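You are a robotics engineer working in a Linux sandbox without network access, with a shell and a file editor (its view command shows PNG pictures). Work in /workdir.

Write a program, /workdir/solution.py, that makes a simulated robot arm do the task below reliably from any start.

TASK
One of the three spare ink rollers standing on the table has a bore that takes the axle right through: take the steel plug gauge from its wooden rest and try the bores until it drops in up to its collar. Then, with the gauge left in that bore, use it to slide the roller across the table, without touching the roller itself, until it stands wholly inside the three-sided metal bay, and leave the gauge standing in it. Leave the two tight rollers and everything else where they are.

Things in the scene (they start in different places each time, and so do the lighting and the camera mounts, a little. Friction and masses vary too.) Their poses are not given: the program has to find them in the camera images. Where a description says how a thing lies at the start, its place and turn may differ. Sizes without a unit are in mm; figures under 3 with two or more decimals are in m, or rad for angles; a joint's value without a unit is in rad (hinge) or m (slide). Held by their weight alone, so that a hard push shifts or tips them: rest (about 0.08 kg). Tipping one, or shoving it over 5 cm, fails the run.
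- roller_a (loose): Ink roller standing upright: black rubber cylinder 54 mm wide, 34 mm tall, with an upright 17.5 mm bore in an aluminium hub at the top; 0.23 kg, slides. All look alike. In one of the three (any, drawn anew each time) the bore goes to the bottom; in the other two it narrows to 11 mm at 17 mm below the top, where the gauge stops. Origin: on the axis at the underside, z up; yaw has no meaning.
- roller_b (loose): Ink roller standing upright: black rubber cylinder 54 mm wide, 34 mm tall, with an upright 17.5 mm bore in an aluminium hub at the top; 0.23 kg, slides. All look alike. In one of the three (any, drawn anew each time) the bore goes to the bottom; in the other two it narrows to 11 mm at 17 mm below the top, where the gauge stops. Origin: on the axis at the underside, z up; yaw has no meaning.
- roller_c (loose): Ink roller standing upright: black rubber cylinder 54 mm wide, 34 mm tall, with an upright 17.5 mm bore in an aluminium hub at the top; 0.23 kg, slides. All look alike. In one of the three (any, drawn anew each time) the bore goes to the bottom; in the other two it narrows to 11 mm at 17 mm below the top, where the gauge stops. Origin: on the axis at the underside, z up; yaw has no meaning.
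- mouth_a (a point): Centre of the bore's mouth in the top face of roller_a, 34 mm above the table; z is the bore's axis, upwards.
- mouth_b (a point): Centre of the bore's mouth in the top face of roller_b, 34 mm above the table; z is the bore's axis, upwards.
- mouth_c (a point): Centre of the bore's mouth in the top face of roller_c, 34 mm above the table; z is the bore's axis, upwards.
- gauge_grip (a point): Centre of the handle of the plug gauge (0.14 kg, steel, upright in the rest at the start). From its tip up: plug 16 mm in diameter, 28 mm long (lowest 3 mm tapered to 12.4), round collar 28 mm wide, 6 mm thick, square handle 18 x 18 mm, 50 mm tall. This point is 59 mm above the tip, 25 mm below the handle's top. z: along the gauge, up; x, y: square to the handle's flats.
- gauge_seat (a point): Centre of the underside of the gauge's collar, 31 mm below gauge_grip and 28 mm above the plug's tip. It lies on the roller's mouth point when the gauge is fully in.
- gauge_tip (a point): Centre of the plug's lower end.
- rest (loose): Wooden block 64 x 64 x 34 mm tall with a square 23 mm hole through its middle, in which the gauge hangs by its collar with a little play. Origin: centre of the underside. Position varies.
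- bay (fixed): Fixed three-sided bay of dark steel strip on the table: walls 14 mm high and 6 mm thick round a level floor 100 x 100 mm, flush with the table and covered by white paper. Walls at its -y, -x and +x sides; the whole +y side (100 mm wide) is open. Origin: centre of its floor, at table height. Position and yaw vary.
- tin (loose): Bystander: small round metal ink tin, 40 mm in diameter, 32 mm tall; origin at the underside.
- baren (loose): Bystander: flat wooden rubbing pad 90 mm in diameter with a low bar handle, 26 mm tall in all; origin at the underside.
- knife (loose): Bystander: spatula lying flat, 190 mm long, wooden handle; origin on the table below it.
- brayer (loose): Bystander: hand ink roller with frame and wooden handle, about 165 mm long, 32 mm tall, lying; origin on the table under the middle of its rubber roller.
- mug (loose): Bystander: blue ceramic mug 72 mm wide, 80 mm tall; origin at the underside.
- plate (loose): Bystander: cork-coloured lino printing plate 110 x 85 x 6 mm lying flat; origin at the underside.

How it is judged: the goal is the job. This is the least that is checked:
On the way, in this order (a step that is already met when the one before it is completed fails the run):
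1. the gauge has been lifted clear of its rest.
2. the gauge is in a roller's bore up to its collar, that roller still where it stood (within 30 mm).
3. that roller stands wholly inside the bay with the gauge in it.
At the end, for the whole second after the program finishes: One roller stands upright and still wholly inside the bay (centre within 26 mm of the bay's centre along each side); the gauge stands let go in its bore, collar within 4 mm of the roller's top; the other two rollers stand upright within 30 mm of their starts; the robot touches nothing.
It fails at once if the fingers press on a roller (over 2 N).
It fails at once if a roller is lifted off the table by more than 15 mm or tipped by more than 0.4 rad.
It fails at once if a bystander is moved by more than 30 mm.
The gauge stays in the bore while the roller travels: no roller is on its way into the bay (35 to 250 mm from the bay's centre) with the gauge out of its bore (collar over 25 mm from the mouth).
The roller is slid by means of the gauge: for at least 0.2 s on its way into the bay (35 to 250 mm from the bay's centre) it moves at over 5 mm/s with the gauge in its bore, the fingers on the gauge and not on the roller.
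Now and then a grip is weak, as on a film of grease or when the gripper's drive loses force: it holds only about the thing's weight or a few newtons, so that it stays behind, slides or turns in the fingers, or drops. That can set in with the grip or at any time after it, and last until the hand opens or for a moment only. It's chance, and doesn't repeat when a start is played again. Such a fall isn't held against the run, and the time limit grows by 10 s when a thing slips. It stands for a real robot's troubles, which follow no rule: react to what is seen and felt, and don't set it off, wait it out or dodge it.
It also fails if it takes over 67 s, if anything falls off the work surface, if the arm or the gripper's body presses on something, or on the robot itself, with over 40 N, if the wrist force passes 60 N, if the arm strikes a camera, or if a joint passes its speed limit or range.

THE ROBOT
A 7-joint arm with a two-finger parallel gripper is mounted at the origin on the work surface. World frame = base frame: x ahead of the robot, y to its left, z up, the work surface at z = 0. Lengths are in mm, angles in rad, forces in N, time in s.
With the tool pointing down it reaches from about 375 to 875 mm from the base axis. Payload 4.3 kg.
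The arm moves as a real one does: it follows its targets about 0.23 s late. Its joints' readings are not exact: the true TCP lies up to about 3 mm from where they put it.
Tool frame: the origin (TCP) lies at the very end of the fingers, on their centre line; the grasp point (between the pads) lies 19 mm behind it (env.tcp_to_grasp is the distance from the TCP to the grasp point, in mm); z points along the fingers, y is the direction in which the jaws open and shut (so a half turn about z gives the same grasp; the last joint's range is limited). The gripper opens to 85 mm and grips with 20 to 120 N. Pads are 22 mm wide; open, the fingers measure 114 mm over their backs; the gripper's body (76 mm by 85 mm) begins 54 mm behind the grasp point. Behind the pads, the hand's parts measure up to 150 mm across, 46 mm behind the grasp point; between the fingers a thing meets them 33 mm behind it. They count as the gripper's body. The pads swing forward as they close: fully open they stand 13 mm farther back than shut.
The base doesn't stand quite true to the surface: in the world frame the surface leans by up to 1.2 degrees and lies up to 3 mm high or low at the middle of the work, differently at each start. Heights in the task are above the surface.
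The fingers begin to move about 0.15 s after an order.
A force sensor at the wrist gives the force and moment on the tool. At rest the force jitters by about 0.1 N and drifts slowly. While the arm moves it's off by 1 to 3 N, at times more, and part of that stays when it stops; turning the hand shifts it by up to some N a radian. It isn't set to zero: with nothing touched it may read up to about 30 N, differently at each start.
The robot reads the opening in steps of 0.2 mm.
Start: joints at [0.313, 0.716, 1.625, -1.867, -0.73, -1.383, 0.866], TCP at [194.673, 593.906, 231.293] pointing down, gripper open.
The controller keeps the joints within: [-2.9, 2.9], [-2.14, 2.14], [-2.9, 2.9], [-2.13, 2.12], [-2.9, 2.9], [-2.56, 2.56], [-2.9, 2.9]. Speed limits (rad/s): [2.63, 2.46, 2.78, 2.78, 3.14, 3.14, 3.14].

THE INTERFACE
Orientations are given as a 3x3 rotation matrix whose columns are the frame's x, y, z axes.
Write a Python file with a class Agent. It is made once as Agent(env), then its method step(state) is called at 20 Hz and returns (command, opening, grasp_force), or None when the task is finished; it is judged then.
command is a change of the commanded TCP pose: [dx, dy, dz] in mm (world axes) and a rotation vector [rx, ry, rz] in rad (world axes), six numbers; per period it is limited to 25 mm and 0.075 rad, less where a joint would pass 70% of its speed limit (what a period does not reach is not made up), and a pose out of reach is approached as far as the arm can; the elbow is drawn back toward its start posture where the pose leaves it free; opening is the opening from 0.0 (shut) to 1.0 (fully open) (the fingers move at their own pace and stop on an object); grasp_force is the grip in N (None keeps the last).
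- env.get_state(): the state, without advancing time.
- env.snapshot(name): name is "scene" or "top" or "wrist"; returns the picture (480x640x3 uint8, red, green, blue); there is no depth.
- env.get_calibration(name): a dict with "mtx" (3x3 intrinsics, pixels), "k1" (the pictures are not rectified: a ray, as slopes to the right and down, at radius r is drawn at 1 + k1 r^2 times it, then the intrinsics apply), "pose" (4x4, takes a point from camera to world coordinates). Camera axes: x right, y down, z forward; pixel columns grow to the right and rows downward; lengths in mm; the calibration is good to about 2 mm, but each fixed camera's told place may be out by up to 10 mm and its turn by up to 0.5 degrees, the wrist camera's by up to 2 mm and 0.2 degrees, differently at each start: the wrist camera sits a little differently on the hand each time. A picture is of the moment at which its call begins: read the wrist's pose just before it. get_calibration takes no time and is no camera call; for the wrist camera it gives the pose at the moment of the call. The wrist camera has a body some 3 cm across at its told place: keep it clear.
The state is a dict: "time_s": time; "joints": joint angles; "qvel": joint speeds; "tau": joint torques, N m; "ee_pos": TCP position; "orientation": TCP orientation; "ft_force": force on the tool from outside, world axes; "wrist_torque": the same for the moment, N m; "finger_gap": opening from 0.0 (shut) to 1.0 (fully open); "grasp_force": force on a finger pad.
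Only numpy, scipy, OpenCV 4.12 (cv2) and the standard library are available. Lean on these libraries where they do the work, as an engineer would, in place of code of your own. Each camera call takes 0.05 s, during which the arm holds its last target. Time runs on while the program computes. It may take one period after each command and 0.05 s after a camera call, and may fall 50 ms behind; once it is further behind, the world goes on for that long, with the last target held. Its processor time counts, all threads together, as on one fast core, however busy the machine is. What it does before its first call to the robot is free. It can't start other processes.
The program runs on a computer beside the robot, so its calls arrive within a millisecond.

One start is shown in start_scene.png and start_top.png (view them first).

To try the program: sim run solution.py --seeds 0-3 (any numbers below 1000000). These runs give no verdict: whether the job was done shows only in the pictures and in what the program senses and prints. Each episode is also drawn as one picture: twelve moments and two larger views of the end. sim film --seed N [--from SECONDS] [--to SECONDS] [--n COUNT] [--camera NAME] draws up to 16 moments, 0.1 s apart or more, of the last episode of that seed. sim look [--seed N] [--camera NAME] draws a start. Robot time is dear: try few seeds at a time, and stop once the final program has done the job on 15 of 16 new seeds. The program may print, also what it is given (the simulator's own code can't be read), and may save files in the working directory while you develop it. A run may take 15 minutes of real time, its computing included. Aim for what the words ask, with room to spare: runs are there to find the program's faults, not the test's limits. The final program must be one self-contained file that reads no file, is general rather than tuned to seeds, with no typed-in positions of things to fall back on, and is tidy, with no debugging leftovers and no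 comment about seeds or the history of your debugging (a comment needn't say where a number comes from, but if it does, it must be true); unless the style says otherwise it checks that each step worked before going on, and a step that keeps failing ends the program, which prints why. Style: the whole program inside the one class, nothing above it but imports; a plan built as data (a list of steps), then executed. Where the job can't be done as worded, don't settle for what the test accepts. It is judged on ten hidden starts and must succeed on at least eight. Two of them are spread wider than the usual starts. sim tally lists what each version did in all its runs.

View /workdir/start_scene.png

View /workdir/start_top.png

```bash
cd /workdir; ls -la; sim --help; sim run --help; sim look --help; sim film --help; nproc; python3 -c "import cv2,scipy;print(cv2.__version__,scipy.__version__)"
```

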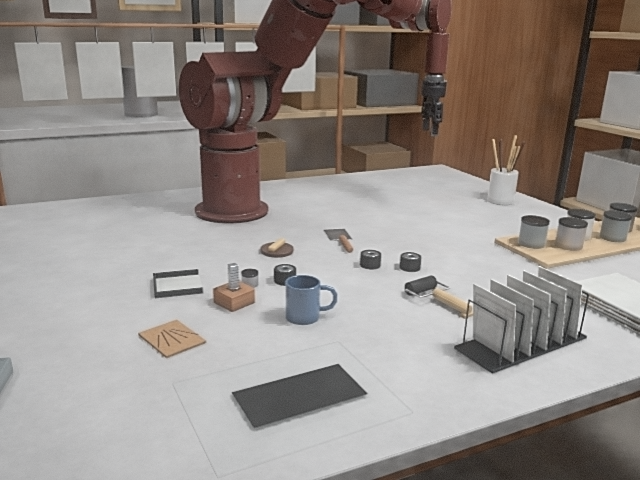

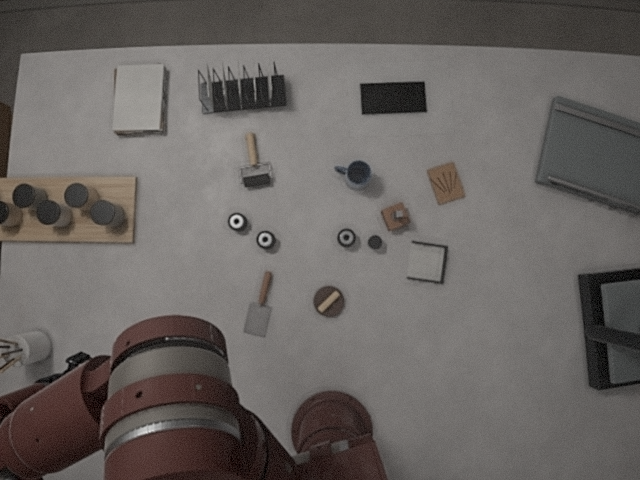

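```text
total 852
drwxr-xr-x  3 agent agent   4096 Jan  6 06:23 .
drwxr-xr-x 23 root  root    4096 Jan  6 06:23 ..
drwxr-xr-x  2 agent agent   4096 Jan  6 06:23 pics
-rw-r--r--  1 agent agent 415927 Jan  1  1970 start_scene.png
-rw-r--r--  1 agent agent 441712 Jan  1  1970 start_top.png
usage: sim [-h] {run,look,film,tally} ...

positional arguments:
  {run,look,film,tally}

options:
  -h, --help            show this help message and exit
usage: sim run [-h] [--seeds SEEDS] [--film] program

positional arguments:
  program

options:
  -h, --help     show this help message and exit
  --seeds SEEDS
  --film
usage: sim look [-h] [--seed SEED] [--camera CAMERA]

options:
  -h, --help       show this help message and exit
  --seed SEED
  --camera CAMERA
usage: sim film [-h] [--seed SEED] [--from START] [--to STOP] [--n N]
                [--camera CAMERA]

options:
  -h, --help       show this help message and exit
  --seed SEED
  --from START
  --to STOP
  --n N
  --camera CAMERA
4
4.12.0 1.16.1
```

```bash
cd /workdir; for s in 0 1 2 3 4 5 6 7 8 9 10 11; do sim look --seed $s --camera top; done; sim look --seed 0 --camera wrist; ls -la pics
```

```text
picture: /workdir/pics/look_1.png
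picture: /workdir/pics/look_2.png
picture: /workdir/pics/look_3.png
picture: /workdir/pics/look_4.png
picture: /workdir/pics/look_5.png
picture: /workdir/pics/look_6.png
picture: /workdir/pics/look_7.png
picture: /workdir/pics/look_8.png
picture: /workdir/pics/look_9.png
picture: /workdir/pics/look_10.png
picture: /workdir/pics/look_11.png
picture: /workdir/pics/look_12.png
picture: /workdir/pics/look_13.png
total 5668
drwxr-xr-x 2 agent agent   4096 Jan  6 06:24 .
drwxr-xr-x 3 agent agent   4096 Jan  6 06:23 ..
-rw-r--r-- 1 agent agent 446820 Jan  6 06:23 look_1.png
-rw-r--r-- 1 agent agent 452352 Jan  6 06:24 look_10.png
-rw-r--r-- 1 agent agent 445715 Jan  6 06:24 look_11.png
-rw-r--r-- 1 agent agent 449630 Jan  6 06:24 look_12.png
-rw-r--r-- 1 agent agent 384511 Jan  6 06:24 look_13.png
-rw-r--r-- 1 agent agent 443905 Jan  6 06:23 look_2.png
-rw-r--r-- 1 agent agent 452058 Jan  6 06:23 look_3.png
-rw-r--r-- 1 agent agent 452552 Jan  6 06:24 look_4.png
-rw-r--r-- 1 agent agent 451225 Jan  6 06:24 look_5.png
-rw-r--r-- 1 agent agent 450273 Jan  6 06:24 look_6.png
-rw-r--r-- 1 agent agent 443879 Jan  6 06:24 look_7.png
-rw-r--r-- 1 agent agent 445204 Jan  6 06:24 look_8.png
-rw-r--r-- 1 agent agent 453686 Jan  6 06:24 look_9.png
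```

```bash
cd /workdir; python3 -c "
import cv2,numpy as np
ims=[cv2.imread(f'pics/look_{i}.png') for i in range(1,13)]
print(ims[0].shape)
c=[cv2.resize(i[90:370,150:520],None,fx=1.5,fy=1.5) for i in ims]
cv2.imwrite('m.png',np.vstack([np.hstack(c[i:i+3]) for i in (0,3,6,9)]))"
```

View /workdir/m.png

View /workdir/pics/look_13.png

```text
(480, 640, 3)
```

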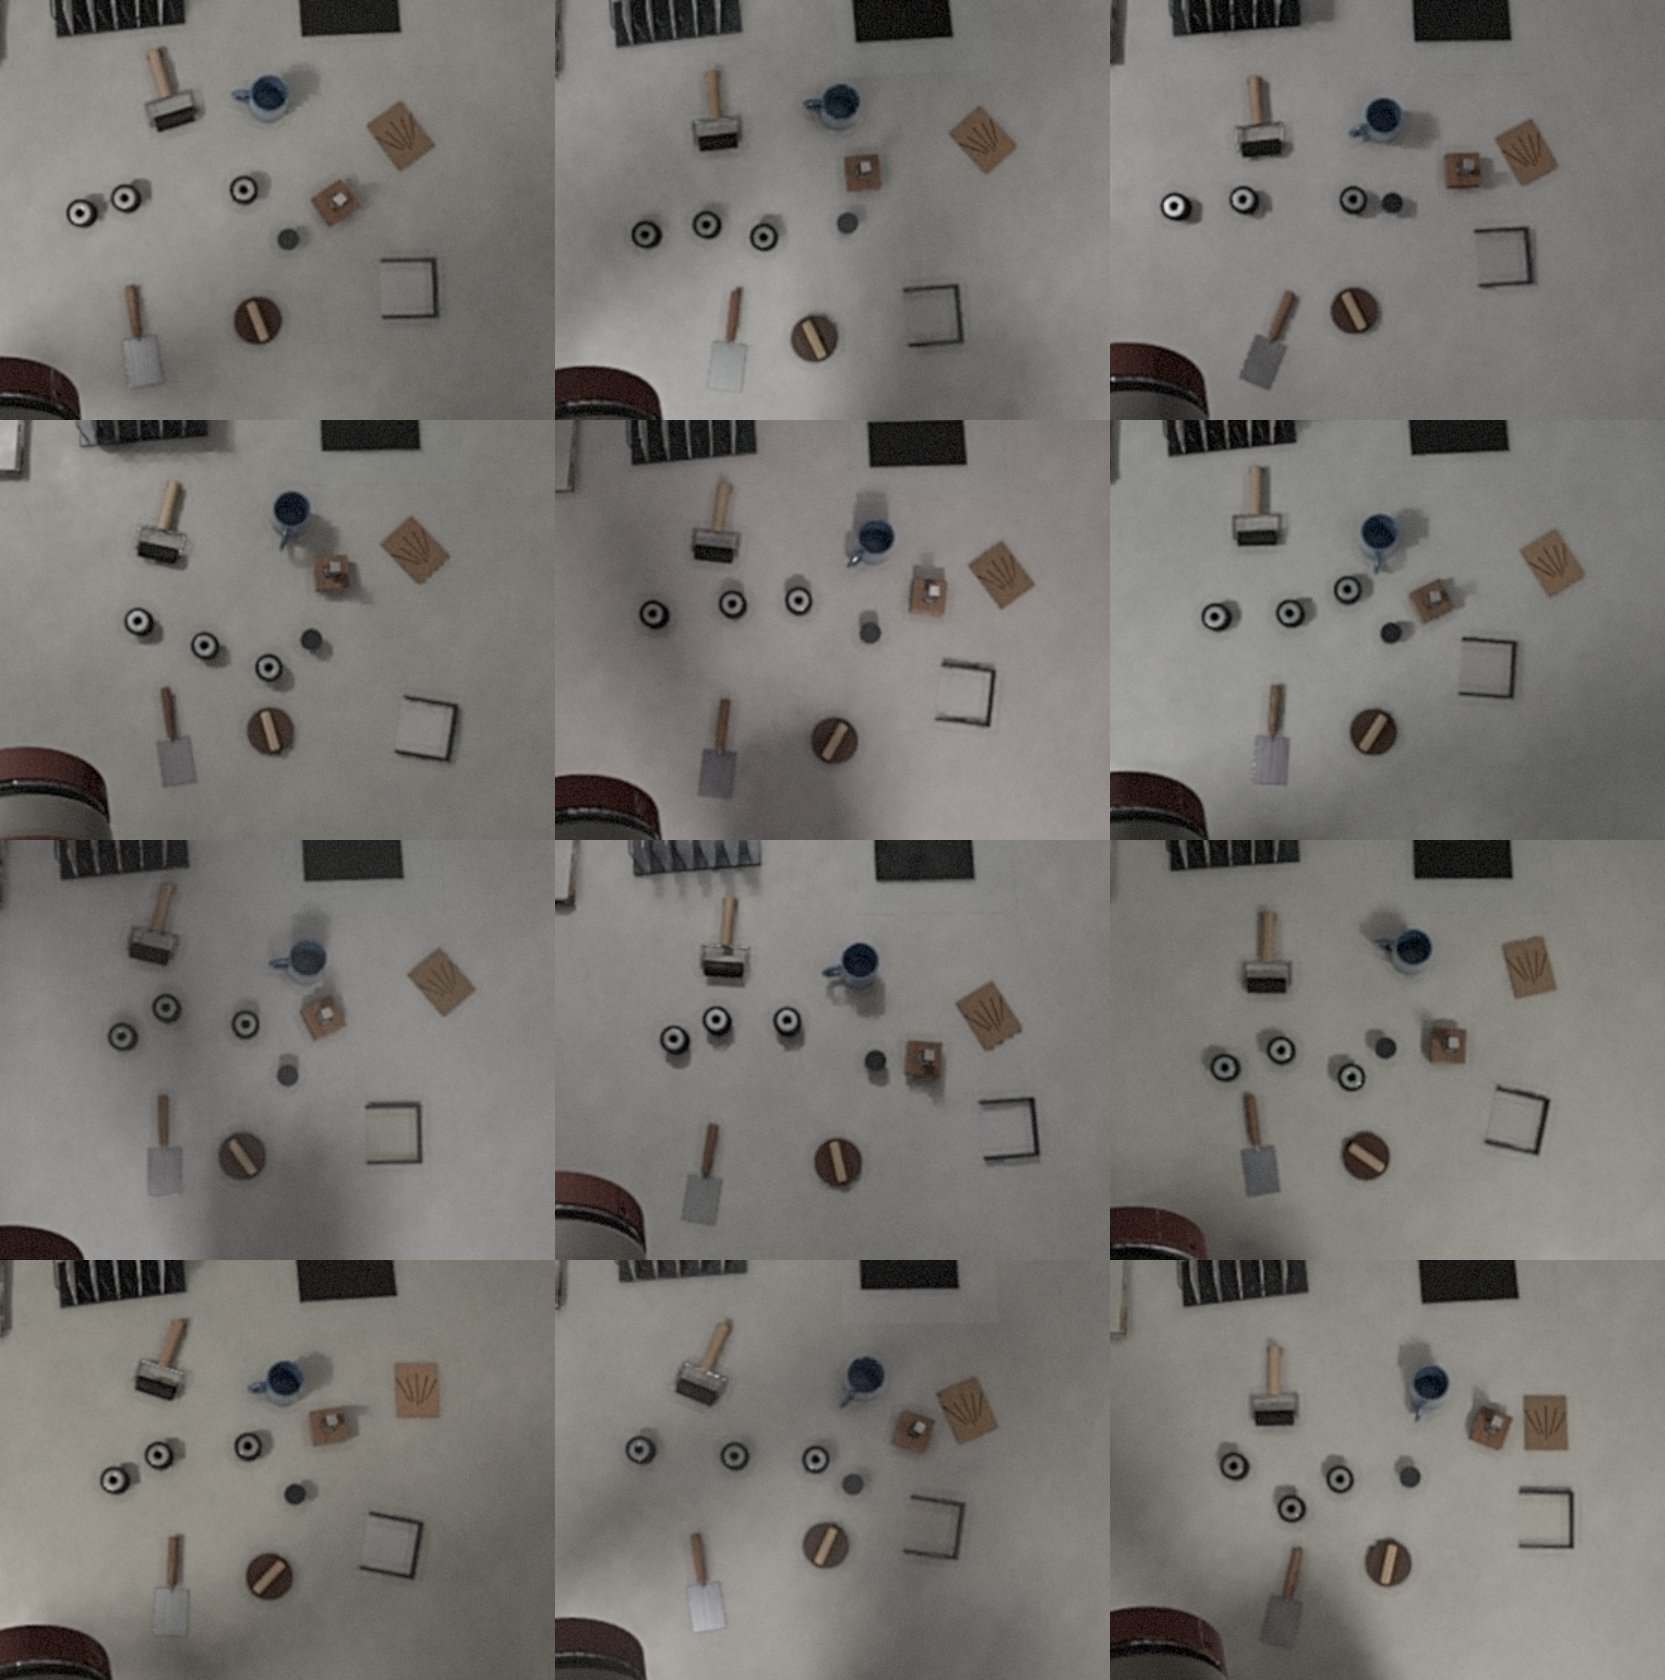

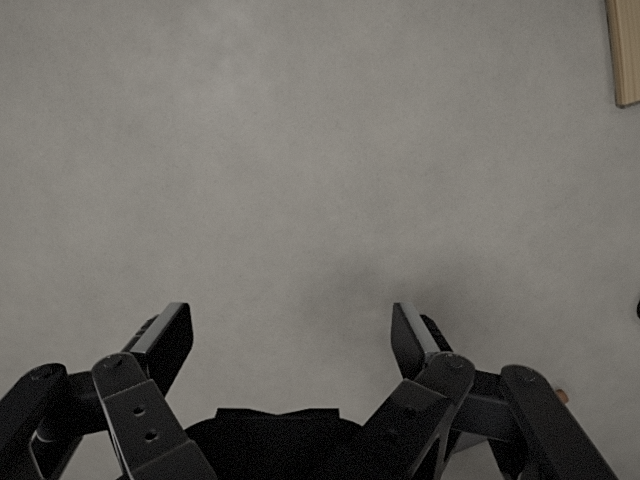

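```bash
cd /workdir; mkdir -p d; cat > probe.py <<'E'
import numpy as np, cv2, pickle
np.set_printoptions(precision=3,suppress=True,linewidth=150)
class Agent:
    def __init__(s,env):
        s.env=env
        print([a for a in dir(env) if not a.startswith('_')], env.tcp_to_grasp)
        st=env.get_state(); print(st)
        for n in ('scene','top','wrist'): print(n,env.get_calibration(n))
        T=np.eye(4);T[:3,:3]=st['orientation'];T[:3,3]=st['ee_pos']
        print(np.linalg.inv(T)@env.get_calibration('wrist')['pose'])
    def step(s,st): return None
E
sim run probe.py --seeds 0
```

```text
seed 0: ran (1.3 s)
  peaks (forces smoothed over 0.04 s; joint_speed as a share of its limit): {'wrist_N': 0.02, 'joint_speed': 0.0}
  printed:
    ['MotionError', 'get_calibration', 'get_state', 'snapshot', 'tcp_to_grasp'] 18.700000000000003
    {'time_s': 0.0, 'joints': array([ 0.313,  0.716,  1.624, -1.867, -0.73 , -1.383,  0.866]), 'qvel': array([-0.002, -0.001, -0.001,  0.   ,  0.001,  0.002,  0.   ]), 'tau': array([ -0.765, -87.627,  20.729,  29.126,  -1.656,  -0.027,   0.012]), 'ee_pos': array([194.66 , 593.688, 230.908]), 'orientation': array([[ 0.312,  0.95 , -0.   ],
           [ 0.95 , -0.312, -0.001],
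           [-0.001, -0.   , -1.   ]]), 'ft_force': array([  5.282,  10.149, -17.   ]), 'wrist_torque': array([ 0.251, -0.317, -0.113]), 'grasp_force': 0.0, 'finger_gap': 1.0004683840749415}
    scene {'mtx': array([[582.097,   0.   , 314.999],
           [  0.   , 582.097, 248.466],
           [  0.   ,   0.   ,   1.   ]]), 'k1': -0.02478298668683951, 'pose': array([[   0.419,    0.345,   -0.84 , 1722.671],
           [   0.908,   -0.143,    0.394, -512.783],
           [   0.016,   -0.928,   -0.373,  586.794],
           [   0.   ,    0.   ,    0.   ,    1.   ]])}
    top {'mtx': array([[424.205,   0.   , 318.612],
           [  0.   , 424.205, 233.236],
           [  0.   ,   0.   ,   1.   ]]), 'k1': -0.0937294290649538, 'pose': array([[  -0.01 ,   -0.995,    0.096,  470.572],
           [  -1.   ,    0.011,    0.008,    4.029],
           [  -0.009,   -0.096,   -0.995, 1216.966],
           [   0.   ,    0.   ,    0.   ,    1.   ]])}
    wrist {'mtx': array([[342.707,   0.   , 311.692],
           [  0.   , 342.707, 238.88 ],
           [  0.   ,   0.   ,   1.   ]]), 'k1': -0.05824193261654208, 'pose': array([[  0.95 ,  -0.297,  -0.094, 226.301],
           [ -0.312,  -0.908,  -0.281, 663.965],
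           [ -0.002,   0.296,  -0.955, 374.172],
           [  0.   ,   0.   ,   0.   ,   1.   ]])}
    [[  -0.      -0.955   -0.296   76.535]
     [   1.       0.      -0.001    8.134]
     [   0.001   -0.296    0.955 -143.322]
     [   0.       0.       0.       1.   ]]
1 run
```

```bash
cd /workdir; cat > probe.py <<'E'
import numpy as np, cv2, pickle
from scipy.spatial.transform import Rotation as Rot
np.set_printoptions(precision=2,suppress=True,linewidth=150)
class Agent:
    def __init__(s,env):
        s.env=env; s.log=[]; s.pics=[]; s.op=1.0; s.g=s.run()
        st=env.get_state(); s.p=st['ee_pos'].copy(); s.R=st['orientation'].copy()
    def snap(s,n,tag):
        st=s.env.get_state(); c=s.env.get_calibration(n); im=s.env.snapshot(n)
        s.pics.append((tag,n,im,c,st)); cv2.imwrite(f'd/p_{tag}.png',im[...,::-1]); return im,c
    def go(s,p,yaw,T,w=10):
        c,n=np.cos(yaw),np.sin(yaw); R=np.array([[c,n,0],[n,-c,0],[0,0,-1]])
        d=np.r_[np.array(p)-s.p,Rot.from_matrix(R@s.R.T).as_rotvec()]
        u=np.linspace(0,1,int(T*20)+1); u=u*u*(3-2*u)
        for k in np.diff(u): yield d*k
        s.p=np.array(p,float); s.R=R
        for i in range(w): yield np.zeros(6)
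        print(p,s.st['ee_pos']-s.p,s.st['ft_force'],s.st['joints'])
    def run(s):
        for i in range(3): im,c=s.snap('top',f'top{i}')
        def w(u,v,z):
            r=cv2.undistortPoints(np.array([[[u,v]]],float),c['mtx'],np.array([c['k1'],0,0,0]))[0,0]
            d=c['pose'][:3,:3]@np.r_[r,1]; o=c['pose'][:3,3]; return o+d*(z-o[2])/d[2]
        f=lambda u,v,z:w(150+u/1.5,90+v/1.5,z)
        ro=[f(80,212,34),f(125,197,34),f(243,189,34)]; g=f(338,200,90); b=f(408,288,7)
        print(ro,g,b)
        yield from s.go([ro[1][0]-30,ro[1][1],230],0,2.0); s.snap('wrist','a')
        yield from s.go([ro[2][0]-30,ro[2][1],230],0,1.0); s.snap('wrist','b')
        yield from s.go([b[0]-30,b[1],150],0,1.5); s.snap('wrist','c')
        yield from s.go([g[0],g[1],150],0,1.0); s.snap('wrist','d')
        yield from s.go([g[0],g[1],110],.6,1.0); s.snap('wrist','e')
        yield from s.go([ro[2][0],ro[2][1],110],0,1.0); s.op=.22
        yield from s.go([ro[2][0],ro[2][1],85],0,1.0); s.snap('wrist','f')
        pickle.dump((s.log,s.pics),open('d/probe.pk','wb'))
    def step(s,st):
        s.st=st
        c=next(s.g,None)
        if c is None: return None
        s.log.append((st,c)); return c,s.op,40
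E
sim run probe.py --seeds 0; python3 -c "
import cv2,numpy as np
c=[cv2.imread(f'd/p_{t}.png') for t in 'abcdef']
cv2.imwrite('m.png',np.vstack([np.hstack(c[i:i+2]) for i in (0,2,4)]))"
```

View /workdir/m.png

```text
seed 0: ran (13.75 s)
  peaks (forces smoothed over 0.04 s; joint_speed as a share of its limit): {'wrist_N': 1.04, 'joint_speed': 0.62}
  printed:
    [array([593.26, 340.14,  34.  ]), array([620.69, 254.58,  34.  ]), array([633.15,  32.08,  34.  ])] [ 603.79 -138.57   90.  ] [ 444.08 -278.74    7.  ]
    [np.float64(590.685929766629), np.float64(254.58497828198574), 230] [-0.85  0.71  0.42] [  6.28   9.48 -17.1 ] [-0.43  0.66  1.44 -1.79 -0.68 -1.32  1.17]
    [np.float64(603.1485533224989), np.float64(32.07868552104568), 230] [0.19 2.78 0.93] [  6.11   9.68 -16.9 ] [-0.89  0.62  1.57 -1.92 -0.65 -1.29  0.88]
    [np.float64(414.08362571362125), np.float64(-278.7445335082821), 150] [ 6.15 15.45  1.63] [  5.87   9.4  -17.12] [-1.02  0.36  0.73 -2.12 -0.34 -0.78 -0.09]
    [np.float64(603.78671766488), np.float64(-138.56687656485326), 150] [ 9.42 12.23  4.63] [  6.4    9.87 -16.89] [-0.77  0.59  0.94 -1.83 -0.56 -1.01  0.4 ]
    [np.float64(603.78671766488), np.float64(-138.56687656485326), 110] [ 7.32 13.55  2.77] [  5.93   9.93 -16.88] [-0.93  0.72  1.2  -1.94 -0.79 -1.06  0.02]
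    [np.float64(633.1485533224989), np.float64(32.07868552104568), 110] [ 5.97 14.99  1.69] [  6.31   9.42 -16.99] [-0.62  0.74  1.16 -1.87 -0.78 -1.08  0.84]
    [np.float64(633.1485533224989), np.float64(32.07868552104568), 85] [ 7.75 14.41  2.34] [  5.4    9.67 -17.26] [-0.66  0.82  1.22 -1.9  -0.88 -1.09  0.93]
seed 0 drawn, picture: /workdir/pics/film_2_0.png
1 run
```

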